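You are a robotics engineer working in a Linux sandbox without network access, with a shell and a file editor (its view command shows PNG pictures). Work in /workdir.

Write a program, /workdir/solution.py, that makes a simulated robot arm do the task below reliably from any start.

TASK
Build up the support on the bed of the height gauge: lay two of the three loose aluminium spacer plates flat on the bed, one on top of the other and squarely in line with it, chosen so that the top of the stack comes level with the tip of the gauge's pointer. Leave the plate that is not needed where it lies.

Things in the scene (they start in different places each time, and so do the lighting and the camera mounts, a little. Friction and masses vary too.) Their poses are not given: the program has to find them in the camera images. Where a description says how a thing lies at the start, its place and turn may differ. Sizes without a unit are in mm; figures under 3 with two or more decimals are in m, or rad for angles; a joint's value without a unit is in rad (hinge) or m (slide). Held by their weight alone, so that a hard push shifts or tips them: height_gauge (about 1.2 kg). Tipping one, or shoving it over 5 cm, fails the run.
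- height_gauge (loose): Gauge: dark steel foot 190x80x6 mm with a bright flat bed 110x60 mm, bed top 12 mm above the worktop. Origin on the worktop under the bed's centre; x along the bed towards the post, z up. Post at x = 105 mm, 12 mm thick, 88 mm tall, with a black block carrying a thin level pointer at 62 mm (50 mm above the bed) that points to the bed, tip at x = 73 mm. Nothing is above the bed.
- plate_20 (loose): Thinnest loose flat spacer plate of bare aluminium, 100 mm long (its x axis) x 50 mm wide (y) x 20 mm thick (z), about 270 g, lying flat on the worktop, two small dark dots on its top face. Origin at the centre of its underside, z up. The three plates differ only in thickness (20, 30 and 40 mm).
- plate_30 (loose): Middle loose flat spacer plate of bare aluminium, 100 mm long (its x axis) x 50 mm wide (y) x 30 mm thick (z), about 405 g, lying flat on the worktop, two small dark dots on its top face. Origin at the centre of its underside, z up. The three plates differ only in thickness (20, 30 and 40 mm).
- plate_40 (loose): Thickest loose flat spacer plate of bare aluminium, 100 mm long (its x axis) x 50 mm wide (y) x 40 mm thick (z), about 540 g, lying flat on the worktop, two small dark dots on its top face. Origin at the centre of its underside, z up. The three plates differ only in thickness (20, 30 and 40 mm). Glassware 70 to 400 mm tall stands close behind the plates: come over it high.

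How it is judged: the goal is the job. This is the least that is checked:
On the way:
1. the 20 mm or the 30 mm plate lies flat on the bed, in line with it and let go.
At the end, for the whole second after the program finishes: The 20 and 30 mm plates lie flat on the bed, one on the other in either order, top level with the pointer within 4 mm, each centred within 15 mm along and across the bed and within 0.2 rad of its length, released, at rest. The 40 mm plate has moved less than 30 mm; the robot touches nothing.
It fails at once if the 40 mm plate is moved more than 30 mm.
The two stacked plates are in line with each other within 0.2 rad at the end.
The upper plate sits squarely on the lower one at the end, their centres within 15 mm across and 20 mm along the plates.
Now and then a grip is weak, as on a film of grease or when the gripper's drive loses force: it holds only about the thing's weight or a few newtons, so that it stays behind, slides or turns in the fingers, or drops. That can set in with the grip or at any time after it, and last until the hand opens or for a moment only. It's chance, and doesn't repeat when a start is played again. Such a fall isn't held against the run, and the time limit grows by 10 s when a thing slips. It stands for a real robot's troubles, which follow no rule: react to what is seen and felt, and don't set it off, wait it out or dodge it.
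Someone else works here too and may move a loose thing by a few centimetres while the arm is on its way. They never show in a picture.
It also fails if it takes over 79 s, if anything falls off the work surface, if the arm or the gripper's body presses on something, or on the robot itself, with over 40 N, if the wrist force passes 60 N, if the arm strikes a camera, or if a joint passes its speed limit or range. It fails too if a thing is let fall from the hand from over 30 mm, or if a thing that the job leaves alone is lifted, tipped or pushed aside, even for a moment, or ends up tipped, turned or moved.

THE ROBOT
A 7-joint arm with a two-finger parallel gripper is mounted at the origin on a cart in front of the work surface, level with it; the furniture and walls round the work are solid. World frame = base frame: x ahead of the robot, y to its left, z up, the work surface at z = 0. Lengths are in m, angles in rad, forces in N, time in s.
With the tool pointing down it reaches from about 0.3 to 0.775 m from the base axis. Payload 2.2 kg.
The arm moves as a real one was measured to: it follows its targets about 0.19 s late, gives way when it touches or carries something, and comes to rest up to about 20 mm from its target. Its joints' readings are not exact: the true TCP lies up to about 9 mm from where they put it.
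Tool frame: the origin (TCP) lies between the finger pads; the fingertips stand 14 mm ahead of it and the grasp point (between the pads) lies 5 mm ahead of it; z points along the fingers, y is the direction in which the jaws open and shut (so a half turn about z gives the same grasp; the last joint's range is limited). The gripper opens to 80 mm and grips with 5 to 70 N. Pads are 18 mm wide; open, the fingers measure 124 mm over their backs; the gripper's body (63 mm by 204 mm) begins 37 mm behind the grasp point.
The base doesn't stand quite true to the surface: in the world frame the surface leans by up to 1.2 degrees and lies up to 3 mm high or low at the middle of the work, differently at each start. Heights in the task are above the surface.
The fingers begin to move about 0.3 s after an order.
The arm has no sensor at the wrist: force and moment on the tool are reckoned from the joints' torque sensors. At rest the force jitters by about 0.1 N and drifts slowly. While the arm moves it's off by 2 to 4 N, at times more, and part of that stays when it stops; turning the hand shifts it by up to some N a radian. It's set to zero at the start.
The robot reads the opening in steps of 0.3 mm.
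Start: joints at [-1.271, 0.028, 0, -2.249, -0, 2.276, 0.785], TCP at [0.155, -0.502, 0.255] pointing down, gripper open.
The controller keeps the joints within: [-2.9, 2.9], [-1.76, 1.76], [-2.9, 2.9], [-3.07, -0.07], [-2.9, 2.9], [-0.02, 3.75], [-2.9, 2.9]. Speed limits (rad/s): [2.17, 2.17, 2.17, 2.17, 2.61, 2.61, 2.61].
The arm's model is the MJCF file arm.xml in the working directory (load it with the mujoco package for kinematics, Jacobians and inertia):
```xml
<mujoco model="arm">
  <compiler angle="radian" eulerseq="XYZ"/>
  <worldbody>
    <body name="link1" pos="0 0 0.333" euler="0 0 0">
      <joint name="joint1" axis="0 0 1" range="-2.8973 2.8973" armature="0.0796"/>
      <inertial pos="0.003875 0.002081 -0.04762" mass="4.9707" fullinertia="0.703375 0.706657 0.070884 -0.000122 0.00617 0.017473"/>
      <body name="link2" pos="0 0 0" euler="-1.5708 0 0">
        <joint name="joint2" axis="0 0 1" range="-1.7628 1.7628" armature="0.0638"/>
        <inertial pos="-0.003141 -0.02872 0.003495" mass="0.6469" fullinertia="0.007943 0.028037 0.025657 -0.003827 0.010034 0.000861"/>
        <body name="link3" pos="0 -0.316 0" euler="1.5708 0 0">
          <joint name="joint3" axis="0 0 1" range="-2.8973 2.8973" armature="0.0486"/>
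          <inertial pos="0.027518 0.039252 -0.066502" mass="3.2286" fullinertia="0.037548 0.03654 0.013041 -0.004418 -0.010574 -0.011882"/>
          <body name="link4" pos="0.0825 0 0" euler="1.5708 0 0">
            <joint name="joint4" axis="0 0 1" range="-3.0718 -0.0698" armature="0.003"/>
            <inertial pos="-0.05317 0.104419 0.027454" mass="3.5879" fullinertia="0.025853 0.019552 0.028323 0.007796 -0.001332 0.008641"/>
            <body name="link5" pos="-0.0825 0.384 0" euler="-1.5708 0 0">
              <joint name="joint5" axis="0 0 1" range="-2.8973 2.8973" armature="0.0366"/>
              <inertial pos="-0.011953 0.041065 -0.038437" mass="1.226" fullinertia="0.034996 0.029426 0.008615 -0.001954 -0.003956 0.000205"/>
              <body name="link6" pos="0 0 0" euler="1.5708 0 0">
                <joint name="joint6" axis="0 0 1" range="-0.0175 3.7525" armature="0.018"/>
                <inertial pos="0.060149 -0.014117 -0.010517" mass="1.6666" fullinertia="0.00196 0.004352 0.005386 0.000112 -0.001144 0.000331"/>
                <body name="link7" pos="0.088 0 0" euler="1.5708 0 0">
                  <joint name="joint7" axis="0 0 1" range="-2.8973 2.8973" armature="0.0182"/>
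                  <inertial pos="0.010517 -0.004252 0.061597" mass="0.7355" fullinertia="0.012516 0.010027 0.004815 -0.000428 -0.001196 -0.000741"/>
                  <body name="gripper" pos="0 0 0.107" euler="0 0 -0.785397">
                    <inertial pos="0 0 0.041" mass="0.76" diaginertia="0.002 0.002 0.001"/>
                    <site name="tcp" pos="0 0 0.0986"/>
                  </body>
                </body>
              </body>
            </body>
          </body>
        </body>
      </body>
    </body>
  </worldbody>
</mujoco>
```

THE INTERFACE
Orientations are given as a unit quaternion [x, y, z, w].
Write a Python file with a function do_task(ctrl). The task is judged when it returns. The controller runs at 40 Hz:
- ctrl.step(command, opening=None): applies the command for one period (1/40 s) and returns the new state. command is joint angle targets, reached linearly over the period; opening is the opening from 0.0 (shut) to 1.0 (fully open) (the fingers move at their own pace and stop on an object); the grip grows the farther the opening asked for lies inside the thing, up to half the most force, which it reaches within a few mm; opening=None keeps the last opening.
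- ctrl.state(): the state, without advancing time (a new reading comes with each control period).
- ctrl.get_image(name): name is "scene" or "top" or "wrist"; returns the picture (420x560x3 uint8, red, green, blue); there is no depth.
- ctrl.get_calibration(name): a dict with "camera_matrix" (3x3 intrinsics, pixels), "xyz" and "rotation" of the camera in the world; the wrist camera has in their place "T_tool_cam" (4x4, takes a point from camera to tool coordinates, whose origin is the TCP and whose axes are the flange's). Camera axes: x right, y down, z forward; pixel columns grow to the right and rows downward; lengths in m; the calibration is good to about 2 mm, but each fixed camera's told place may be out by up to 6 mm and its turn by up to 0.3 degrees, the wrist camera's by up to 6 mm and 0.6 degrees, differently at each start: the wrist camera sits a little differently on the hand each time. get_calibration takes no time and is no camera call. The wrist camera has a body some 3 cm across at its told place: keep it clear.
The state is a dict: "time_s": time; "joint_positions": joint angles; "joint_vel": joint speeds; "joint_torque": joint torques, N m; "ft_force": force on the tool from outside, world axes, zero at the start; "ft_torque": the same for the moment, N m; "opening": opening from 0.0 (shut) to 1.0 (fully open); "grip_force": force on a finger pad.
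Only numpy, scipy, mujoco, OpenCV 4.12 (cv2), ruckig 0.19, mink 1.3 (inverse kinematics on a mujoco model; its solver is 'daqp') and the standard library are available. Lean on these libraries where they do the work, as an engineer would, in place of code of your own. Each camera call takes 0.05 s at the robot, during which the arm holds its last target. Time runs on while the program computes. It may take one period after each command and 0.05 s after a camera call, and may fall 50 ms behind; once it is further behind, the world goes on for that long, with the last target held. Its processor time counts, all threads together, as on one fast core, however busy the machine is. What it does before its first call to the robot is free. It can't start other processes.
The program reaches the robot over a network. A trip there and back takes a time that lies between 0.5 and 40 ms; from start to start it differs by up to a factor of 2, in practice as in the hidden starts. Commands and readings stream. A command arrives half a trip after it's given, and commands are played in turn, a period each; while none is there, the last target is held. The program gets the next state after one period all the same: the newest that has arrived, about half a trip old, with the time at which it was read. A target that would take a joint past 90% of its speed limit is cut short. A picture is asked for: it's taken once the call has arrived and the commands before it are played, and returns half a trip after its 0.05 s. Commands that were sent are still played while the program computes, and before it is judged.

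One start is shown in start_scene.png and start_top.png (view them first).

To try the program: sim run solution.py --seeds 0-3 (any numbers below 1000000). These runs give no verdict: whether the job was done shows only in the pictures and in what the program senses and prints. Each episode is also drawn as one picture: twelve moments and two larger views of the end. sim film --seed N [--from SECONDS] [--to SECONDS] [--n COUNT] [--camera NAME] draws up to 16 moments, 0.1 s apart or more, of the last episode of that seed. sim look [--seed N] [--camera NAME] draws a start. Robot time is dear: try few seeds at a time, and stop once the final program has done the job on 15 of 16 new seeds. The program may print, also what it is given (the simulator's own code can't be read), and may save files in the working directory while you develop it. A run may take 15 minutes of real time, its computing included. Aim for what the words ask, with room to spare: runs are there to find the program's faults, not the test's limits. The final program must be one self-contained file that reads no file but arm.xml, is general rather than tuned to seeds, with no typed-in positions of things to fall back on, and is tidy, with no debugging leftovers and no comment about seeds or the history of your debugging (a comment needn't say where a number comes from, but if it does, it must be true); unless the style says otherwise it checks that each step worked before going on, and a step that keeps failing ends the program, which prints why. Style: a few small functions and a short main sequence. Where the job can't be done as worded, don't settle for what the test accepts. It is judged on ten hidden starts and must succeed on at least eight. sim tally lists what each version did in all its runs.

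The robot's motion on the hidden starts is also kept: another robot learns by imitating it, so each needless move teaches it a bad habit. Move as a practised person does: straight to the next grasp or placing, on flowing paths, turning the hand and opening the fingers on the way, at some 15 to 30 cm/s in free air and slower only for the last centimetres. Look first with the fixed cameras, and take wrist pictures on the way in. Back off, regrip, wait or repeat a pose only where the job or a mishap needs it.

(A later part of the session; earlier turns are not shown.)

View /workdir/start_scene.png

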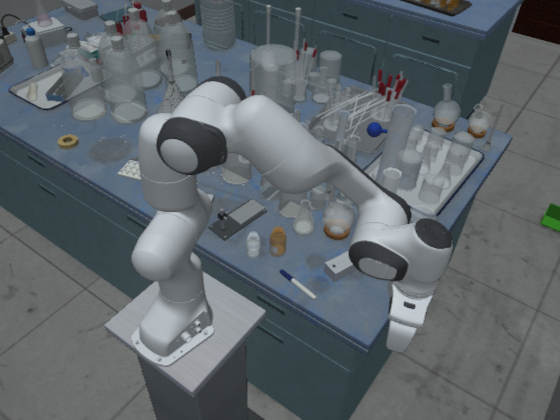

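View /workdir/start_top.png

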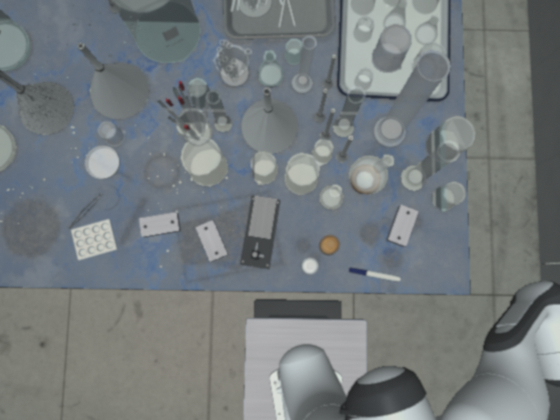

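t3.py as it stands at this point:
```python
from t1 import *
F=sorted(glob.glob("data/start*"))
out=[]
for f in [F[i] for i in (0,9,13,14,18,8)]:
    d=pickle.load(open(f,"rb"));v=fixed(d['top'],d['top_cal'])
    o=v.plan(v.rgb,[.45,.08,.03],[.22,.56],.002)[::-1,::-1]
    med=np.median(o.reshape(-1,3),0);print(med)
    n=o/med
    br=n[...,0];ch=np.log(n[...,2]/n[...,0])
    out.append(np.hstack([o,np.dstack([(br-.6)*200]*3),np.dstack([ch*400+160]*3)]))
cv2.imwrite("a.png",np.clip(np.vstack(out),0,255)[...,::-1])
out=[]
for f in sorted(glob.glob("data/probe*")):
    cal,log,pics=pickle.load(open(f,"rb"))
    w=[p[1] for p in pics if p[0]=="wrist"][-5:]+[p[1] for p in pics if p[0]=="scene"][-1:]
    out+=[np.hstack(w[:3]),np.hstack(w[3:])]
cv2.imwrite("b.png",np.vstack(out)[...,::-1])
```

```bash
cd /workdir; cat > solution.py <<'E'
"""Stack the two spacer plates that reach the height gauge's pointer on the gauge's bed.

The top camera finds the gauge, the plates and the clutter. The wrist camera, on the way in,
follows them and reads each plate's thickness off its side faces. A thing's frame lies at the
centre of its top face (the bed's, for the gauge); a hand pose is [x, y, z, yaw, pitch].
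"""
from collections import deque
from itertools import permutations, product

import cv2
import mink
import mujoco
import numpy as np
from ruckig import InputParameter, OutputParameter, Ruckig, Synchronization
from scipy.spatial.transform import Rotation

cv2.setNumThreads(1)

LENGTH, WIDTH = 0.100, 0.050
THICKNESSES = np.array([0.020, 0.030, 0.040])
BED_HEIGHT, POINTER_ABOVE_BED = 0.012, 0.050
SPARE = THICKNESSES.sum() - POINTER_ABOVE_BED
# Solid parts of the gauge (foot, bed, pointer, post): centre x, half length, half width, top.
GAUGE_BOXES = [(0.039, 0.095, 0.040, -0.006), (0, 0.055, 0.030, 0),
               (0.088, 0.015, 0.004, 0.054), (0.105, 0.012, 0.027, 0.076)]
WORK_CENTRE, WORK_HALF, CELL = np.array([0.46, 0.0, 0.0]), np.array([0.22, 0.60]), 0.0025

DT = 0.025
FULL_GAP, TIP, HALF_PAD, GRASP_POINT = 0.080, 0.014, 0.009, 0.005
GRIP = 0.45                  # opening asked for to grip a plate with full force
CARRY_HEIGHT = 0.125         # of the lowest point of hand and plate
LANE = 0.38                  # long moves keep this near the robot, in front of the glassware
ROOM = 0.012                 # clearance wanted round the hand
FAST, CAREFUL, TOUCH = 0.27, 0.06, 0.035
TURN_RATE = 1.5
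PICTURE_PERIOD, PICTURE_AGE = 0.35, 0.05
JOINT_LAG = np.array([0.15, 0.20, 0.18, 0.21, 0.18, 0.18, 0.17])
JOINT_STICTION = np.array([0.014, 0.020, 0.014, 0.018, 0.018, 0.021, 0.021])
DOWN = np.diag([1.0, -1.0, -1.0, 1.0])
MAX_MISHAPS = 6


class Mishap(Exception):
    """A step went wrong in a way that another try may mend."""


class GiveUp(Exception):
    """The job cannot be finished."""


# ---------------------------------------------------------------- geometry

def pose(xyz, yaw=0.0, pitch=0.0):
    """Transform(s) with the given place, turn about z and then about the new y."""
    yaw, pitch = np.broadcast_arrays(yaw, pitch)
    T = np.tile(np.eye(4), yaw.shape + (1, 1))
    T[..., :3, :3] = Rotation.from_euler("ZY", np.stack([yaw, pitch], -1)).as_matrix()
    T[..., :3, 3] = xyz
    return T


def apply(T, points):
    return points @ np.swapaxes(T[..., :3, :3], -1, -2) + T[..., None, :3, 3]


def yaw_of(T):
    return np.arctan2(-T[..., 0, 1], T[..., 1, 1])


def wrap(angle, period=2 * np.pi):
    return (angle + period / 2) % period - period / 2


def hand_pose(tool):
    """Hand pose(s) of tool transform(s), the yaw taken round the middle of the last joint's range."""
    T = tool @ DOWN
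    middle = np.arctan2(T[..., 1, 3], T[..., 0, 3]) + np.pi / 4
    angles = np.stack([middle + wrap(yaw_of(T) - middle), -np.arcsin(T[..., 2, 0])], -1)
    return np.concatenate([T[..., :3, 3], angles], -1)


def grid(xs, ys, zs):
    return np.array(list(product(xs, ys, zs)), float)


def rectangle(length, width, x=0.0, z=0.0, bright=1):
    """Edge model of a level rectangle: rows of [point, direction to the darker side]."""
    along, across = np.linspace(-0.45, 0.45, 20) * length, np.linspace(-0.42, 0.42, 12) * width
    return np.array([[x + a, s * width / 2, z, 0, s * bright, 0] for s in (-1, 1) for a in along]
                    + [[x + s * length / 2, a, z, s * bright, 0, 0] for s in (-1, 1) for a in across])


def dot(x, radius=0.005):
    return np.array([[x + radius * np.cos(a), radius * np.sin(a), 0, -np.cos(a), -np.sin(a), 0]
                     for a in np.arange(12) * np.pi / 6])


UNDERSIDE = rectangle(LENGTH, WIDTH)
PLATE = np.vstack([UNDERSIDE, dot(-0.036), dot(0.036)])
GAUGE = np.vstack([rectangle(0.110, 0.060), rectangle(0.190, 0.080, 0.039, -0.006, bright=-1)])
# Points on the gripper's body, the wrist camera and the wrist, in the tool frame.
BODY = np.vstack([grid([-0.026, 0, 0.026], np.linspace(-0.102, 0.102, 11), [-0.032]),
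                  grid([-0.030, 0.030], np.linspace(-0.100, 0.100, 7), [-0.095]),
                  grid([0.056, 0.087], [-0.020, 0.012], [-0.063, -0.095]),
                  grid([-0.040, 0.040], [-0.025, 0.025], [-0.190])])
# Points on a finger, y counted outward from its pad.
FINGER = np.vstack([grid([-HALF_PAD, HALF_PAD], [0, 0.013], [TIP]), grid([-0.011, 0.011], [0.022], [-0.020])])


def fingers(gap):
    finger = FINGER + np.multiply.outer(gap / 2, [0, 1, 0])[..., None, :]
    return finger, finger * [1, -1, 1]


def plate_corners(thickness):
    return grid([-LENGTH / 2, LENGTH / 2], [-WIDTH / 2, WIDTH / 2], [0, -thickness])


# ---------------------------------------------------------------- vision

class View:
    """A picture with its camera's pose; `clear` is 1 where nothing known blocks the sight."""

    def __init__(self, image, K, T):
        self.rgb = image.astype(np.float32)
        self.red = cv2.GaussianBlur(self.rgb[..., 0], (0, 0), 0.7)
        self.focal, self.eye = K[0, 0], T[:3, 3]
        self.P = K @ np.linalg.inv(T)[:3]
        self.clear = np.ones(image.shape[:2], np.float32)

    def project(self, points):
        h = points @ self.P[:, :3].T + self.P[:, 3]
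        return h[..., :2] / np.maximum(h[..., 2:], 1e-3)

    def block(self, points, margin):
        hull = cv2.convexHull(np.clip(self.project(points), -5000, 5000).astype(np.int32))
        cv2.fillConvexPoly(self.clear, hull, 0)
        cv2.polylines(self.clear, [hull], True, 0, 2 * margin)

    def from_above(self, layer, centre, half, cell):
        """The layer laid on the level plane through `centre`; rows run along x, columns along y."""
        nx, ny = np.round(half / cell).astype(int)
        plane = np.array([[0, cell, centre[0] - nx * cell], [cell, 0, centre[1] - ny * cell],
                          [0, 0, centre[2]], [0, 0, 1]])
        return cv2.warpPerspective(layer, self.P @ plane, (2 * ny + 1, 2 * nx + 1),
                                   flags=cv2.INTER_LINEAR | cv2.WARP_INVERSE_MAP)


def sample(layer, pixels):
    return cv2.remap(layer, pixels.astype(np.float32), None, cv2.INTER_LINEAR)


def search(view, model, centre, reach, yaws, count=1, cell=CELL):
    """The `count` level poses within `reach` of `centre` at which the model's edges match best."""
    r = int(np.linalg.norm(model[:, :2], axis=1).max() / cell) + 2
    half = (np.round(np.ones(2) * reach / cell) + r) * cell
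    red = cv2.GaussianBlur(view.from_above(view.red, centre, half, cell / 2), (0, 0), 1.2)[::2, ::2]
    clear = cv2.erode(view.from_above(view.clear, centre, half, cell), np.ones((3, 3))) > 0.99
    slope = np.array(np.gradient(red))
    slope *= clear / (np.hypot(*slope) + 4)
    shape = np.array(red.shape) - 2 * r
    windows = np.lib.stride_tricks.sliding_window_view(slope, shape, (1, 2))
    scores = []
    for turn in pose(0, yaws)[:, :2, :2]:
        i, j = np.round(turn @ model[:, :2].T / cell).astype(int) + r
        darker = (turn @ model[:, 3:5].T).astype(np.float32)
        scores.append(-sum(np.tensordot(darker[k], windows[k][i, j], 1) for k in (0, 1)))
    scores, found, apart = np.array(scores), [], int(0.04 / cell)
    for _ in range(count):
        k, i, j = np.unravel_index(scores.argmax(), scores.shape)
        found.append(pose(centre + np.append([i, j] - (shape - 1) / 2, 0) * cell, yaws[k]))
        scores[:, max(i - apart, 0):i + apart, max(j - apart, 0):j + apart] = -np.inf
    return found


def find_edges(view, pixels, normals, reach):
    """Along each normal: offset to the nearest strong fall in brightness, is there one, is it in sight."""
    offsets = np.arange(-np.ceil(2 * reach) - 2, np.ceil(2 * reach) + 3) / 2
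    lines = pixels[:, None] + offsets[:, None] * normals[:, None]
    profile, seen = sample(view.red, lines), sample(view.clear, lines).min(1) > 0.99
    fall = profile[:, :-2] - profile[:, 2:]
    a, b, c = fall[:, :-2], fall[:, 1:-1], fall[:, 2:]
    peaks = b * (b >= a) * (b >= c) * (b > 2.5)
    best = (peaks * np.exp(-0.5 * (offsets[2:-2] / reach) ** 2)).argmax(1)
    a, b, c, peak = (v[np.arange(len(best)), best] for v in (a, b, c, peaks))
    return offsets[best + 2] + 0.25 * (c - a) / np.maximum(2 * b - a - c, 1e-3), seen & (peak > 0), seen


def refine(view, model, T, free):
    """Fit the `free` ones of (x, y, z, roll, pitch, yaw) to the edges.

    Returns the pose and the shares of the model that match and that are in sight.
    """
    scale = view.focal / np.linalg.norm(T[:3, 3] - view.eye)
    damping = np.diag(np.array([50, 50, 100, 5, 5, 5.0])[free] ** 2)
    for window in (0.005, 0.004, 0.002, 0.001):
        reach = max(window * scale, 1.5)
        points = apply(T, model[:, :3])
        pixels = view.project(points)
        along = view.project(apply(T, model[:, :3] + 1e-3 * np.cross(model[:, 3:], [0, 0, 1]))) - pixels
        normals = along[:, ::-1] * [1, -1] / (np.linalg.norm(along, axis=1, keepdims=True) + 1e-9)
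        error, found, seen = find_edges(view, pixels, normals, reach)
        moves = [*T[:3, :3].T, *(np.cross(axis, points - T[:3, 3]) for axis in T[:3, :3].T)]
        J = np.array([((view.project(points + 1e-4 * moves[k]) - pixels) * normals).sum(1) for k in free]).T / 1e-4
        step, residual = np.zeros(6), error
        for _ in range(4):
            weighted = J.T * found / (1 + (residual / (0.4 * reach)) ** 2)
            step[free] = np.linalg.solve(weighted @ J + damping, weighted @ error)
            residual = error - J @ step[free]
        change = pose(step[:3])
        change[:3, :3] = Rotation.from_rotvec(step[3:]).as_matrix()
        T = T @ change
    return T, np.mean(found & (abs(residual) < max(1.2, 0.0008 * scale))), seen.mean()


def locate(view, model, guess, free=(0, 1, 2, 5)):
    """Best fit at or a few centimetres from the guess: pose, share matched, share in sight."""
    near = search(view, model, guess[:3, 3], 0.05, yaw_of(guess) + np.arange(-5, 6) * 0.08)
    return max((refine(view, model, T, list(free)) for T in [guess, *near]), key=lambda fit: fit[1])


def locate_anywhere(view, model, centre, reach, count, free=(0, 1, 5)):
    """Fits at the `count` likeliest places within `reach` of `centre`, best first."""
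    yaws = np.arange(0, 2 * np.pi if model is GAUGE else np.pi, np.pi / 20)
    rough = search(view, model[::2], centre, reach, yaws, count, 2 * CELL)
    return sorted((locate(view, model, T, free) for T in rough), key=lambda fit: -fit[1])


def thickness_votes(view, T):
    """For each thickness, the evidence that the plate's side faces end that far below its top."""
    depths, votes = np.arange(0, 0.0465, 0.0005), np.zeros(len(THICKNESSES))
    for outward in np.unique(UNDERSIDE[:, 3:], axis=0):
        edge = apply(T, UNDERSIDE[(UNDERSIDE[:, 3:] == outward).all(1), :3])
        ray = view.eye - edge.mean(0)
        pixels_per_cm = 0.01 * (ray @ T[:3, :3] @ outward) / ray[2] * view.focal / np.linalg.norm(ray)
        pixels = view.project(edge[:, None] - depths[:, None] * T[:3, 2])
        seen = sample(view.clear, pixels).min(1) > 0.99
        if pixels_per_cm < 2.2 or seen.sum() < 8:
            continue
        colour = np.median(sample(view.rgb, pixels[seen]), axis=0)
        change, at = np.linalg.norm(colour[10:] - colour[:-10], axis=1), depths[5:-5]
        for k, thickness in enumerate(THICKNESSES):
            at_bottom = change[abs(at - thickness) < 0.0021].max()
            on_face = change[(at > 0.010) & (at < thickness - 0.0069)].max()
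            votes[k] += np.clip((at_bottom - 2 * on_face - 2) / 10, 0, 1)
    return votes


def clutter_distance(view):
    """Signed distance over the work area to the bottles and glassware, from the top view."""
    worktop = np.median(view.from_above(view.rgb, WORK_CENTRE, WORK_HALF, 4 * CELL)[:25], axis=(0, 1))
    red, _, blue = cv2.split(np.log(cv2.GaussianBlur(view.rgb, (0, 0), 0.6) / worktop + 1e-3))
    pale = (2 * red - blue) * view.clear

    def level(layer, z):
        return view.from_above(layer, WORK_CENTRE + [0, 0, z], WORK_HALF, CELL)

    mask = ((level(pale, 0.030) > 0.2) & (level(pale, 0.075) > 0.2)).astype(np.uint8)
    mask = cv2.morphologyEx(mask, cv2.MORPH_OPEN, cv2.getStructuringElement(cv2.MORPH_ELLIPSE, (9, 9)))
    count, labels = cv2.connectedComponents(mask)
    depth, whiteness = CELL * cv2.distanceTransform(mask, cv2.DIST_L2, 5), level(blue, 0.030)
    for blob in (labels == k for k in range(1, count)):
        # Broad and opaque white throughout: a flat tile or dish, which the hand passes over.
        if depth[blob].max() > 0.030 and np.percentile(whiteness[blob & (depth > 0.006)], 15) > 0.17:
            mask[blob] = 0
    return CELL * cv2.distanceTransform(1 - mask, cv2.DIST_L2, 5) - depth * mask


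# ---------------------------------------------------------------- the arm

class Arm:
    """Follows jerk-limited hand motion, making up for the joints' lag, stiction and sag."""

    def __init__(self, ctrl):
        model = mujoco.MjModel.from_xml_path("arm.xml")
        self.ctrl, self.state = ctrl, ctrl.state()
        q = self.state["joint_positions"]
        self.planned, self.measured = mink.Configuration(model, q), mink.Configuration(model, q)
        self.tasks = [mink.FrameTask("tcp", "site", 1.0, 1.0), mink.PostureTask(model, [0, 0, 0.05, 0, 0, 0, 0])]
        self.tasks[1].set_target(np.zeros(7))
        self.ruckig, self.motion, self.output = Ruckig(5, DT), InputParameter(5), OutputParameter(5)
        self.motion.max_acceleration, self.motion.max_jerk = [0.8, 0.8, 0.8, 4, 3], [5, 5, 5, 25, 20]
        self.motion.per_dof_synchronization = [Synchronization.Time] * 2 + [Synchronization.No] * 3
        self.plan, self.states = deque([q] * 3, 3), deque([self.state], 12)
        self.trim, self.stiction, self.missed = np.zeros(7), np.zeros(7), 0
        self.opening = 1.0
        self.halt()
        self.home = self.hand

    @property
    def time(self):
        return self.state["time_s"]

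    @property
    def hand(self):
        """The hand pose now asked for."""
        return np.array(self.motion.current_position)

    def tool(self, age=0.0):
        """The measured tool transform, `age` seconds before the newest reading."""
        times = [s["time_s"] for s in self.states]
        joints = np.array([s["joint_positions"] for s in self.states])
        self.measured.update(np.array([np.interp(self.time - age, times, q) for q in joints.T]))
        return self.measured.get_transform_frame_to_world("tcp", "site").as_matrix()

    def force(self, readings):
        return np.mean([s["ft_force"] for s in list(self.states)[-readings:]], axis=0)

    def halt(self):
        """Stop where the hand is."""
        self.motion.current_position = hand_pose(self.tool())
        self.motion.current_velocity = self.motion.current_acceleration = [0.0] * 5
        self.planned.update(self.state["joint_positions"])
        self.plan.extend([self.planned.q] * 3)

    def step(self, goal, speed=FAST, vertical_speed=FAST):
        """Move for one period towards the hand pose `goal`."""
        way = abs(goal[:2] - self.hand[:2]) + 1e-6
        self.motion.target_position = goal
        self.motion.max_velocity = [speed * way.max() / np.hypot(*way)] * 2 + [vertical_speed, TURN_RATE, 0.8]
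        for _ in range(1 + self.missed):
            self.ruckig.update(self.motion, self.output)
            self.output.pass_to_input(self.motion)
            self.tasks[0].set_target(mink.SE3.from_matrix(pose(self.hand[:3], *self.hand[3:]) @ DOWN))
            self.planned.integrate_inplace(mink.solve_ik(self.planned, self.tasks, DT, "daqp", 1e-6), DT)
            self.plan.append(self.planned.q)
        change, error = self.plan[-1] - self.plan[-2], self.plan[0] - self.state["joint_positions"]
        self.stiction = np.clip(self.stiction + 8 * change, -JOINT_STICTION, JOINT_STICTION)
        self.trim = np.clip(self.trim + 2.5 * DT * np.clip(error, -0.01, 0.01), -0.06, 0.06)
        command = self.plan[-1] + JOINT_LAG * change / DT + self.stiction + self.trim + 0.8 * error
        self.state, self.missed = self.ctrl.step(command, self.opening), 0
        self.states.append(self.state)

    def wait(self, until, timeout):
        """Keep heading for the last goal until the condition holds; False if it does not in time."""
        end = self.time + timeout
        while not until() and self.time < end:
            self.step(np.array(self.motion.target_position), CAREFUL, CAREFUL)
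        return until()

    def picture(self, camera):
        image, calibration, before = self.ctrl.get_image(camera), self.ctrl.get_calibration(camera), self.time
        self.state = self.ctrl.state()
        self.states.append(self.state)
        self.missed = min(round((self.time - before) / DT), 3)
        if camera != "wrist":
            T = pose(calibration["xyz"])
            T[:3, :3] = Rotation.from_quat(calibration["rotation"]).as_matrix()
            return View(image, calibration["camera_matrix"], T)
        tool = self.tool(PICTURE_AGE)
        view = View(image, calibration["camera_matrix"], tool @ calibration["T_tool_cam"])
        view.clear[385:] = 0
        for finger in fingers(np.array(self.state["opening"] * FULL_GAP)):
            view.block(apply(tool, np.vstack([finger, finger - [0, 0, 0.015]])), 12)
        return view


# ---------------------------------------------------------------- what lies on the bench

class Thing:
    def __init__(self, model, T):
        self.model, self.T = model, T
        self.seen_at = -np.inf            # when the wrist camera last fixed its pose
        self.drift = np.zeros(3)          # where the wrist camera puts it, less where the top camera did
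        self.votes = np.zeros(len(THICKNESSES))
        self.thickness, self.certain = THICKNESSES.mean(), False

    def see(self, T, time):
        shift = T[:3, 3] - self.T[:3, 3]
        if np.hypot(*shift[:2]) < (0.012 if self.seen_at > 0 else 0.020):
            self.drift = self.drift + shift
        self.T, self.seen_at = T, time


class Bench:
    """The gauge, the plates and the clutter, kept up to date from the pictures."""

    def __init__(self, arm):
        self.arm, self.looked_at = arm, 0.0
        self.held, self.in_hand, self.held_seen_at = None, None, 0.0
        view = arm.picture("top")
        gauge = locate_anywhere(view, GAUGE, WORK_CENTRE + [0, 0, BED_HEIGHT], WORK_HALF, 2)[0]
        view.block(apply(gauge[0], GAUGE[:, :3]), 1)
        plates = locate_anywhere(view, PLATE, WORK_CENTRE + [0, 0, THICKNESSES.mean()], WORK_HALF, 5)[:3]
        if min(matched for _, matched, _ in [gauge, *plates]) < 0.55:
            raise GiveUp("the top camera does not show the gauge and three plates")
        self.gauge, self.plates = Thing(GAUGE, gauge[0]), [Thing(PLATE, fit[0]) for fit in plates]
        for plate in self.plates:
            view.block(apply(plate.T, plate_corners(plate.thickness)), 1)
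        self.clutter = clutter_distance(view)
        arm.missed = 0

    def look(self):
        """Take a wrist picture and update whatever it shows."""
        view, now = self.arm.picture("wrist"), self.arm.time
        self.looked_at, clear = now, view.clear
        if self.held:
            self.check_held(view)
        for thing in [self.gauge, *self.plates]:
            view.clear = clear.copy()
            for other in self.plates:
                if other is not thing and (other is self.held or self.is_over(other, thing)):
                    view.block(apply(other.T, plate_corners(other.thickness)), 4)
            if thing is self.held or sample(view.clear, view.project(apply(thing.T, thing.model[None, :, :3]))).mean() < 0.25:
                continue
            T, matched, seen = locate(view, thing.model, thing.T)
            unmoved = np.linalg.norm(T[:3, 3] - thing.T[:3, 3]) < 0.012
            if matched > 0.7 * seen and matched > (0.25 if unmoved else 0.4):
                thing.see(T, now)
                if thing is not self.gauge and seen > 0.5 and not self.is_over(thing, self.gauge):
                    thing.votes += thickness_votes(view, T)
        self.identify()

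    def check_held(self, view):
        """Measure how the plate sits in the fingers."""
        tool = self.arm.tool(PICTURE_AGE)
        starts = [tool @ self.in_hand, tool @ self.in_hand @ pose([0.008, 0, 0]), tool @ self.in_hand @ pose([-0.008, 0, 0])]
        T, matched, seen = max((refine(view, self.held.model, T, [0, 1, 2, 4, 5]) for T in starts), key=lambda fit: fit[1])
        if matched > max(0.8 * seen, 0.15):
            self.in_hand, self.held_seen_at = np.linalg.inv(tool) @ T, self.arm.time
        self.held.T = tool @ self.in_hand

    def identify(self):
        """Share the three thicknesses out among the plates so as to fit the votes best."""
        scores = {order: sum(p.votes[k] for p, k in zip(self.plates, order)) for order in permutations(range(3))}
        best = max(scores, key=scores.get)
        for i, plate in enumerate(self.plates):
            lead = scores[best] - max(score for order, score in scores.items() if order[i] != best[i])
            plate.certain = lead > 0.9
            plate.thickness = THICKNESSES[best[i]] if plate.certain else THICKNESSES.mean()

    @staticmethod
    def is_over(upper, lower):
        x, y, z = apply(np.linalg.inv(lower.T), upper.T[None, :3, 3])[0]
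        return abs(x) < 0.07 and abs(y) < 0.04 and z > 0.008

    def stack(self):
        """The gauge and the plates that lie squarely on it, from the bottom up."""
        stack = [self.gauge]
        for plate in sorted(self.plates, key=lambda p: p.T[2, 3]):
            on_last, on_bed = (np.linalg.inv(base.T) @ plate.T for base in (stack[-1], self.gauge))
            if (plate is not self.held and abs(on_last[2, 3] - plate.thickness) < 0.012
                    and all(abs(T[:2, 3]).max() < 0.010 and abs(wrap(yaw_of(T), np.pi)) < 0.12 for T in (on_last, on_bed))):
                stack.append(plate)
        return stack

    def next_plate(self):
        """A plate lying badly on the gauge, or else the nearest that may be needed."""
        loose = [p for p in self.plates if p not in self.stack() and not np.isclose(p.thickness, SPARE)]
        askew = [p for p in loose if self.is_over(p, self.gauge)]
        if askew:
            return max(askew, key=lambda p: p.T[2, 3])
        return min(loose, key=lambda p: np.linalg.norm(p.T[:2, 3] - self.arm.hand[:2]))

    def room(self, points, near, ignore):
        """Clearance of each point from the clutter round the thing `near` and from the other things."""
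        cells = (points[..., :2] - near.drift[:2] - WORK_CENTRE[:2] + WORK_HALF) / CELL
        cells = np.clip(np.round(cells).astype(int), 0, np.array(self.clutter.shape) - 1)
        room = self.clutter[cells[..., 0], cells[..., 1]]
        for thing in [self.gauge, *self.plates]:
            if thing not in ignore and np.linalg.norm(thing.T[:2, 3] - near.T[:2, 3]) < 0.25:
                x, y, z = np.moveaxis(apply(np.linalg.inv(thing.T), points), -1, 0).astype(np.float32)
                for centre, half_x, half_y, top in GAUGE_BOXES if thing is self.gauge else [(0, LENGTH / 2, WIDTH / 2, 0)]:
                    outside = np.maximum(abs(x - centre) - half_x, abs(y) - half_y)
                    room = np.minimum(room, np.maximum(outside, 2 * (z - top)))
        return room


# ---------------------------------------------------------------- choosing grasps

def reach_cost(tools, yaw_now):
    """Small for each turn of the hand, huge where the arm cannot comfortably go."""
    hands = hand_pose(tools)
    last_joint = hands[..., 3] - np.arctan2(hands[..., 1], hands[..., 0]) - np.pi / 4
    wrist_radius = np.linalg.norm(tools[..., :2, 3] - 0.2 * tools[..., :2, 2], axis=-1)
    return 0.4 * abs(hands[..., 3] - yaw_now) + 1e3 * ((abs(last_joint) > 2.6) | (wrist_radius < 0.31))


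def crowding(room):
    """Cost of the tightest of the clearances."""
    return (np.maximum(ROOM - room.min(-1), 0) / 0.005) ** 1.5


def seats(bench, plate):
    """The plate's two poses, end for end, on top of the stack."""
    return bench.stack()[-1].T @ pose([0, 0, plate.thickness], [0, np.pi])


class Grasp:
    """The plainest grasp across the plate that leaves the hand room, there and at the gauge.

    To get clear of clutter it may move along the plate, lean the hand, or come down a little
    askew or to one side, so that the closing jaws draw the plate into line.
    """
    OPTIONS = np.array(list(product([0, np.pi], np.arange(-3, 4) * 0.01, np.arange(-2, 3) * 0.22,
                                    np.arange(-4, 5) * 0.1, [-0.007, 0, 0.007])))

    def __init__(self, bench, plate, avoid):
        self.plate, self.planned_for, self.thickness = plate, plate.T, plate.thickness
        flip, along, lean, skew, aside = self.OPTIONS.T
        span = WIDTH / np.cos(skew) + 2 * HALF_PAD * np.tan(abs(skew)) + 2 * abs(aside)
        gap = np.minimum(span + 0.022, FULL_GAP)
        depth = min(plate.thickness - 0.006, 0.021) - (TIP - GRASP_POINT) * np.cos(lean) - HALF_PAD * np.sin(abs(lean))
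        grip = pose(0, 0, lean) @ DOWN @ pose([0, 0, -GRASP_POINT])
        on_plate = pose(0, flip) @ pose(np.c_[along, aside, -depth], skew) @ grip
        in_hand = np.linalg.inv(pose(np.c_[along, 0 * along, -depth], 0 * along) @ grip)
        tools = plate.T @ on_plate
        cost = (abs(along) / 0.015) ** 2 + (lean / 0.22) ** 2 + (skew / 0.16) ** 2 + abs(aside) / 0.010
        cost += reach_cost(tools, bench.arm.hand[3]) + 1e3 * (span > FULL_GAP - 0.010)
        for place in avoid:
            cost += 20 * (np.linalg.norm(apply(tools, BODY[[0, 32]]) - apply(place, BODY[[0, 32]]), axis=-1).max(1) < 0.02)
        ignore = [plate]
        best = np.inf
        for batch in np.array_split(np.argsort(cost), 12):
            if cost[batch[0]] >= best:
                break
            hand = np.concatenate([np.broadcast_to(BODY, (len(batch), *BODY.shape)), *fingers(gap[batch])], 1)
            room = bench.room(apply(tools[batch], hand), plate, ignore)
            drawn_in = bench.room(apply(tools[batch] @ in_hand[batch], UNDERSIDE[::4, :3] - [0, 0, plate.thickness - 0.012]), plate, ignore)
            placed = seats(bench, plate)[:, None] @ np.linalg.inv(in_hand[batch])
            at_gauge = crowding(bench.room(apply(placed, BODY), bench.gauge, ignore)) + reach_cost(placed, hand_pose(tools[batch])[:, 3])
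            total = cost[batch] + crowding(room) + crowding(drawn_in + ROOM / 2) + at_gauge.min(0)
            k = total.argmin()
            if total[k] < best:
                best, self.option, self.room = total[k], batch[k], room[k].min()
        self.on_plate, self.in_hand, self.gap = on_plate[self.option], in_hand[self.option], gap[self.option]

    def suits(self, plate):
        change = np.linalg.inv(self.planned_for) @ plate.T
        return (plate is self.plate and plate.thickness == self.thickness
                and np.hypot(*change[:2, 3]) < 0.012 and abs(yaw_of(change)) < 0.1)


# ---------------------------------------------------------------- moving

def steer(arm, goal, cruise, sink_speed):
    """One period of the flowing path to `goal`: up to the cruise height, across, and straight down."""
    now, via = arm.hand, goal.copy()
    away, turn = np.linalg.norm(goal[:2] - now[:2]), abs(goal[3:] - now[3:]).max()
    off_line = max(away - 0.004, 0.1 * (turn - 0.05), 0)
    if off_line > 0.05:
        via[2] = np.clip(cruise + 0.4 * (away - 0.12), cruise, max(now[2], cruise))
    elif off_line > 0:
        via[2] = max(min(goal[2] + 0.035 + 1.5 * off_line, cruise), goal[2])
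    if off_line > 0.05 and now[2] < cruise - 0.055:
        via[[0, 1, 3, 4]] = now[[0, 1, 3, 4]]
    elif away > 0.12:
        via[:2] = now[:2] + (goal[:2] - now[:2]) * 0.12 / away
        via[0] = min(via[0], np.interp(away, [0.12, 0.24], [max(goal[0], via[0]), LANE]))
    speed = np.clip(TURN_RATE * away / (turn + 1e-3), 0.1, FAST)
    if via[2] > now[2] or now[2] > cruise - 0.04:
        sink_speed = FAST * 0.8
    arm.step(via, speed, sink_speed)
    return off_line == 0


def sink_speed(height, room):
    """Speed of a descent with `height` left to go and `room` round the hand."""
    return TOUCH if height < 0.008 else np.clip(4 * height, TOUCH, 0.18 if room > ROOM * 0.8 else CAREFUL)


def glance(bench):
    if bench.arm.time - bench.looked_at > PICTURE_PERIOD:
        bench.look()


def felt(arm):
    """The change in the force on the tool over the last moments."""
    return arm.force(2) - arm.force(12)


def pick(bench, avoid):
    """Go to the next plate, making sure of it on the way, and grip it."""
    arm, grasp, deadline = bench.arm, None, bench.arm.time + 12
    while True:
        plate = bench.next_plate()
        if not (grasp and grasp.suits(plate)):
            grasp = Grasp(bench, plate, avoid)
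            arm.opening = grasp.gap / FULL_GAP
        goal = hand_pose(plate.T @ grasp.on_plate)
        height = arm.hand[2] - goal[2]
        if not (plate.certain and arm.time - plate.seen_at < 1.5) and height > 0.03:
            goal[2] += 0.045
        lined_up = steer(arm, goal, CARRY_HEIGHT + TIP, sink_speed(height, grasp.room))
        if lined_up and height < 0.006:
            break
        if np.linalg.norm(felt(arm)) > 6:
            arm.halt()
            if lined_up and height < 0.010:
                break
            avoid.append(plate.T @ grasp.on_plate)
            raise Mishap("the hand bumped into something on its way to a plate")
        if arm.time > deadline:
            raise GiveUp("the wrist camera cannot make out the next plate")
        if height > 0.035 or not lined_up:
            glance(bench)
    arm.opening = GRIP
    if not arm.wait(lambda: holding(arm) and arm.state["grip_force"] > 20, 1.3) and not holding(arm):
        raise Mishap("the fingers closed without gripping the plate")
    bench.held, bench.in_hand, bench.held_seen_at = plate, grasp.in_hand, arm.time


def holding(arm):
    return abs(arm.state["opening"] * FULL_GAP - WIDTH) < 0.005


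def place(bench):
    """Carry the plate in hand to the stack, set it down by touch and let go."""
    arm, plate, deadline = bench.arm, bench.held, bench.arm.time + 12
    tools = seats(bench, plate) @ np.linalg.inv(bench.in_hand)
    rooms = bench.room(apply(tools, BODY), bench.gauge, [plate])
    end = np.argmin(crowding(rooms) + reach_cost(tools, arm.hand[3]))
    while True:
        goal = hand_pose(seats(bench, plate)[end] @ np.linalg.inv(bench.in_hand))
        height = arm.hand[2] - goal[2]
        cruise = CARRY_HEIGHT - apply(arm.tool() @ bench.in_hand, plate_corners(plate.thickness))[:, 2].min() + arm.tool()[2, 3]
        lined_up = steer(arm, goal - [0, 0, 0.015, 0, 0], cruise, sink_speed(height - 0.004, rooms[end].min()))
        if not holding(arm):
            raise Mishap("the plate slipped from the fingers")
        if lined_up and height < 0.015 and (felt(arm)[2] > 3.5 or height < -0.014):
            break
        if arm.time > deadline:
            raise GiveUp("the plate did not reach the stack")
        if height > 0.03 or not lined_up:
            glance(bench)
    arm.halt()
    arm.motion.target_position = arm.hand
    arm.opening = (WIDTH + 0.022) / FULL_GAP
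    arm.wait(lambda: arm.state["opening"] * FULL_GAP > WIDTH + 0.008, 1.5)
    plate.T, bench.held = pose((arm.tool() @ bench.in_hand)[:3, 3], yaw_of(arm.tool() @ bench.in_hand)), None


def rise(bench):
    """Draw the open hand straight up, looking at what it leaves."""
    arm = bench.arm
    goal = arm.hand
    goal[2] = max(goal[2], CARRY_HEIGHT + TIP)
    bench.looked_at = arm.time
    while goal[2] - arm.hand[2] > 0.002:
        arm.step(goal)
        glance(bench)


def do_task(ctrl):
    arm, avoid = Arm(ctrl), []
    try:
        bench = Bench(arm)
        for _ in range(2 + MAX_MISHAPS):
            try:
                pick(bench, avoid)
                place(bench)
            except Mishap as mishap:
                print(f"{arm.time:.1f} s: {mishap}")
                bench.held, arm.opening = None, 1.0
                arm.wait(lambda: False, 0.6)
                rise(bench)
            if len(bench.stack()) == 3:
                rise(bench)
                if len(bench.stack()) == 3:
                    print("Done: both plates lie squarely on the bed.")
                    return
        raise GiveUp("too many tries went wrong")
    except GiveUp as reason:
        print(f"Stopping: {reason}.")
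E
cat > dev_tail.py <<'E'

# ---- development logging
import pickle as _pk, time as _tm
_L=dict(steps=[],pics=[],ev=[]); _real_do=do_task
def _ev(*a):
    s=" ".join(str(x) for x in a); _L["ev"].append(s)
def _wrap(cls,name,after):
    f=getattr(cls,name)
    def g(self,*a,**k):
        t=_tm.process_time(); r=f(self,*a,**k); after(self,r,_tm.process_time()-t,*a); return r
    setattr(cls,name,g)
_wrap(Arm,"step",lambda s,r,dt,*a:_L["steps"].append((s.time,s.hand,s.plan[-1],s.state,s.opening)))
_wrap(Arm,"picture",lambda s,v,dt,n:_L["pics"].append((s.time,n,v.rgb.astype(np.uint8),s.tool(PICTURE_AGE),s.state["opening"])))
def _f(T): return "%.1f %.1f %.1f y%.2f"%(*(T[:3,3]*1e3),yaw_of(T))
def _look(b,r,dt):
    _L["bench"]=b
    s="%.2f z%.0f"%(b.arm.time,b.arm.hand[2]*1e3)
    for n,t in zip("Gabc",[b.gauge,*b.plates]):
        if t.seen_at==b.looked_at: s+=" | %s %s"%(n,_f(t.T))+(" %s"%t.votes.round(1) if n!="G" else "")
    if b.held: s+=" | held %s %s p%.3f"%(_f(b.in_hand),b.held_seen_at==b.looked_at,np.arcsin(b.in_hand[2,0]))
    _ev(s)
_wrap(Bench,"look",_look)
_wrap(Grasp,"__init__",lambda g,r,dt,b,p,a:(print("  %.1f grasp %s t%.0f"%(b.arm.time,"abc"[b.plates.index(p)],p.thickness*1e3),g.OPTIONS[g.option].round(3),"room %.0f"%(g.room*1e3),"cpu %.0f"%(dt*1e3))))
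def _fw(name):
    f=globals()[name]
    def g(b,*a):
        r=f(b,*a); _ev("== %s done %.2f"%(name,b.arm.time),b.arm.hand.round(4),hand_pose(b.arm.tool()).round(4),b.arm.state["ft_force"].round(1),b.arm.state["opening"],b.arm.state["grip_force"]); return r
    globals()[name]=g
for _n in ("pick","place","rise"): _fw(_n)
def do_task(ctrl):
    try: _real_do(ctrl)
    finally:
        b=_L.pop("bench",None)
        if b:
            print("  final:",["%.0f: %s"%(p.thickness*1e3,_f(np.linalg.inv(b.gauge.T)@p.T)) for p in b.plates if b.is_over(p,b.gauge)],[p.votes.round(1).tolist() for p in b.plates])
        _L["cal"]={n:ctrl.get_calibration(n) for n in("top","scene","wrist")}
        k=int(_L["cal"]["top"]["xyz"][0]*1e6); print("  log",k)
        _pk.dump(_L,open("data/run%d.pkl"%k,"wb")); open("data/run%d.txt"%k,"w").write("\n".join(_L["ev"])+"\n")
E
cat > t5.py <<'E'
import solution as S, numpy as np, pickle, glob, time, cv2
class C:
    def __init__(s,d): s.d=d
    def state(s): return s.d['state']
    def get_image(s,n): return s.d[n]
    def get_calibration(s,n): return s.d[n+'_cal']
out=[]
for f in sorted(glob.glob("data/start*")):
    d=pickle.load(open(f,"rb"));arm=S.Arm(C(d));t=time.process_time();b=S.Bench(arm);s="%s %.2f"%(f[10:16],time.process_time()-t)
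    v=arm.picture("top");o=v.from_above(v.rgb,S.WORK_CENTRE+[0,0,.03],S.WORK_HALF,S.CELL/1.5).astype(np.uint8)
    px=lambda p:((p[...,:2]-S.WORK_CENTRE[:2]+S.WORK_HALF)/S.CELL*1.5)[...,::-1].round().astype(np.int32)
    for c in cv2.findContours((b.clutter<0).astype(np.uint8),cv2.RETR_LIST,cv2.CHAIN_APPROX_NONE)[0]: cv2.polylines(o,[(c*1.5).astype(np.int32)],True,(255,0,0))
    for p in sorted(b.plates,key=lambda p:p.T[1,3]):
        t=time.process_time();g=S.Grasp(b,p,[]);s+=" | %s r%.0f %.0fms"%(g.OPTIONS[g.option][1:].round(3),g.room*1e3,(time.process_time()-t)*1e3)
        P=S.apply(p.T@g.on_plate,S.BODY)
        cv2.polylines(o,[cv2.convexHull(px(P[:47]))],True,(0,255,0));cv2.polylines(o,[cv2.convexHull(px(P[47:55]))],True,(255,255,0))
    print(s);out.append(o[::-1,::-1][20:,30:650])
cv2.imwrite("a.png",np.vstack([np.hstack(out[i:i+3]) for i in range(0,24,3)])[...,::-1])
E
OMP_NUM_THREADS=1 python t5.py
```

View /workdir/a.png

```text
0.pkl 0.22 | [-0.03  0.    0.3   0.  ] r5 79ms | [-0.01   0.     0.     0.007] r13 16ms | [0. 0. 0. 0.] r33 17ms
1.pkl 0.20 | [ 0.     0.     0.1   -0.007] r11 15ms | [0. 0. 0. 0.] r19 16ms | [0. 0. 0. 0.] r34 16ms
2.pkl 0.20 | [ 0.   -0.22  0.    0.  ] r25 16ms | [ 0.   -0.22  0.    0.  ] r33 16ms | [0. 0. 0. 0.] r37 16ms
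217868 0.19 | [0. 0. 0. 0.] r28 25ms | [0. 0. 0. 0.] r20 26ms | [0. 0. 0. 0.] r38 17ms
233165 0.16 | [-0.02 -0.22  0.    0.  ] r22 25ms | [-0.02 -0.22  0.    0.  ] r27 21ms | [-0.02 -0.22  0.    0.  ] r25 21ms
233376 0.18 | [ 0.01  0.   -0.1   0.  ] r16 15ms | [0. 0. 0. 0.] r39 17ms | [0.01 0.   0.   0.  ] r16 18ms
235524 0.16 | [ 0.     0.    -0.1   -0.007] r7 15ms | [-0.01  0.    0.1   0.  ] r14 17ms | [ 0.   0.  -0.1  0. ] r13 17ms
236497 0.17 | [-0.02 -0.22  0.    0.  ] r38 16ms | [-0.02 -0.22  0.    0.  ] r48 22ms | [-0.02 -0.22  0.    0.  ] r59 23ms
244417 0.20 | [-0.01  0.    0.    0.  ] r12 17ms | [0. 0. 0. 0.] r14 17ms | [ 0.     0.     0.    -0.007] r9 17ms
244920 0.16 | [-0.02 -0.22  0.2   0.  ] r10 21ms | [ 0.     0.     0.    -0.007] r8 18ms | [0. 0. 0. 0.] r14 19ms
246320 0.16 | [-0.01  0.    0.    0.  ] r15 17ms | [-0.02 -0.22  0.1   0.  ] r7 26ms | [-0.01  0.    0.    0.  ] r23 16ms
254266 0.16 | [0. 0. 0. 0.] r12 16ms | [0. 0. 0. 0.] r38 17ms | [0. 0. 0. 0.] r10 17ms
259733 0.18 | [-0.01 -0.22 -0.1   0.  ] r5 20ms | [0. 0. 0. 0.] r35 18ms | [0. 0. 0. 0.] r12 16ms
259820 0.19 | [0. 0. 0. 0.] r18 16ms | [-0.01  -0.22  -0.2    0.007] r13 23ms | [0. 0. 0. 0.] r10 17ms
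260701 0.16 | [0. 0. 0. 0.] r44 16ms | [0. 0. 0. 0.] r24 18ms | [0. 0. 0. 0.] r34 18ms
277131 0.18 | [ 0.01  0.   -0.4   0.  ] r8 34ms | [ 0.   -0.22  0.    0.  ] r10 18ms | [0.  0.  0.1 0. ] r12 19ms
283204 0.16 | [0. 0. 0. 0.] r19 23ms | [-0.01  -0.22  -0.1    0.007] r8 22ms | [0. 0. 0. 0.] r42 18ms
286257 0.26 | [0. 0. 0. 0.] r45 24ms | [0. 0. 0. 0.] r71 19ms | [-0.01  0.   -0.1   0.  ] r12 15ms
293940 0.19 | [0. 0. 0. 0.] r16 24ms | [0. 0. 0. 0.] r28 17ms | [0. 0. 0. 0.] r43 16ms
3.pkl 0.16 | [0. 0. 0. 0.] r31 15ms | [0. 0. 0. 0.] r19 16ms | [-0.01 -0.22  0.1   0.  ] r16 16ms
4.pkl 0.16 | [ 0.   -0.22  0.    0.  ] r38 15ms | [0. 0. 0. 0.] r10 16ms | [ 0.   -0.22  0.    0.  ] r55 15ms
5.pkl 0.19 | [-0.02 -0.22  0.2   0.  ] r7 26ms | [0. 0. 0. 0.] r12 16ms | [0. 0. 0. 0.] r14 16ms
6.pkl 0.16 | [0. 0. 0. 0.] r13 16ms | [ 0.   -0.22  0.    0.  ] r11 16ms | [0. 0. 0. 0.] r30 16ms
7.pkl 0.21 | [-0.01  0.   -0.1   0.  ] r12 16ms | [-0.02 -0.22 -0.4   0.  ] r10 35ms | [-0.02 -0.22  0.3   0.  ] r12 44ms
```

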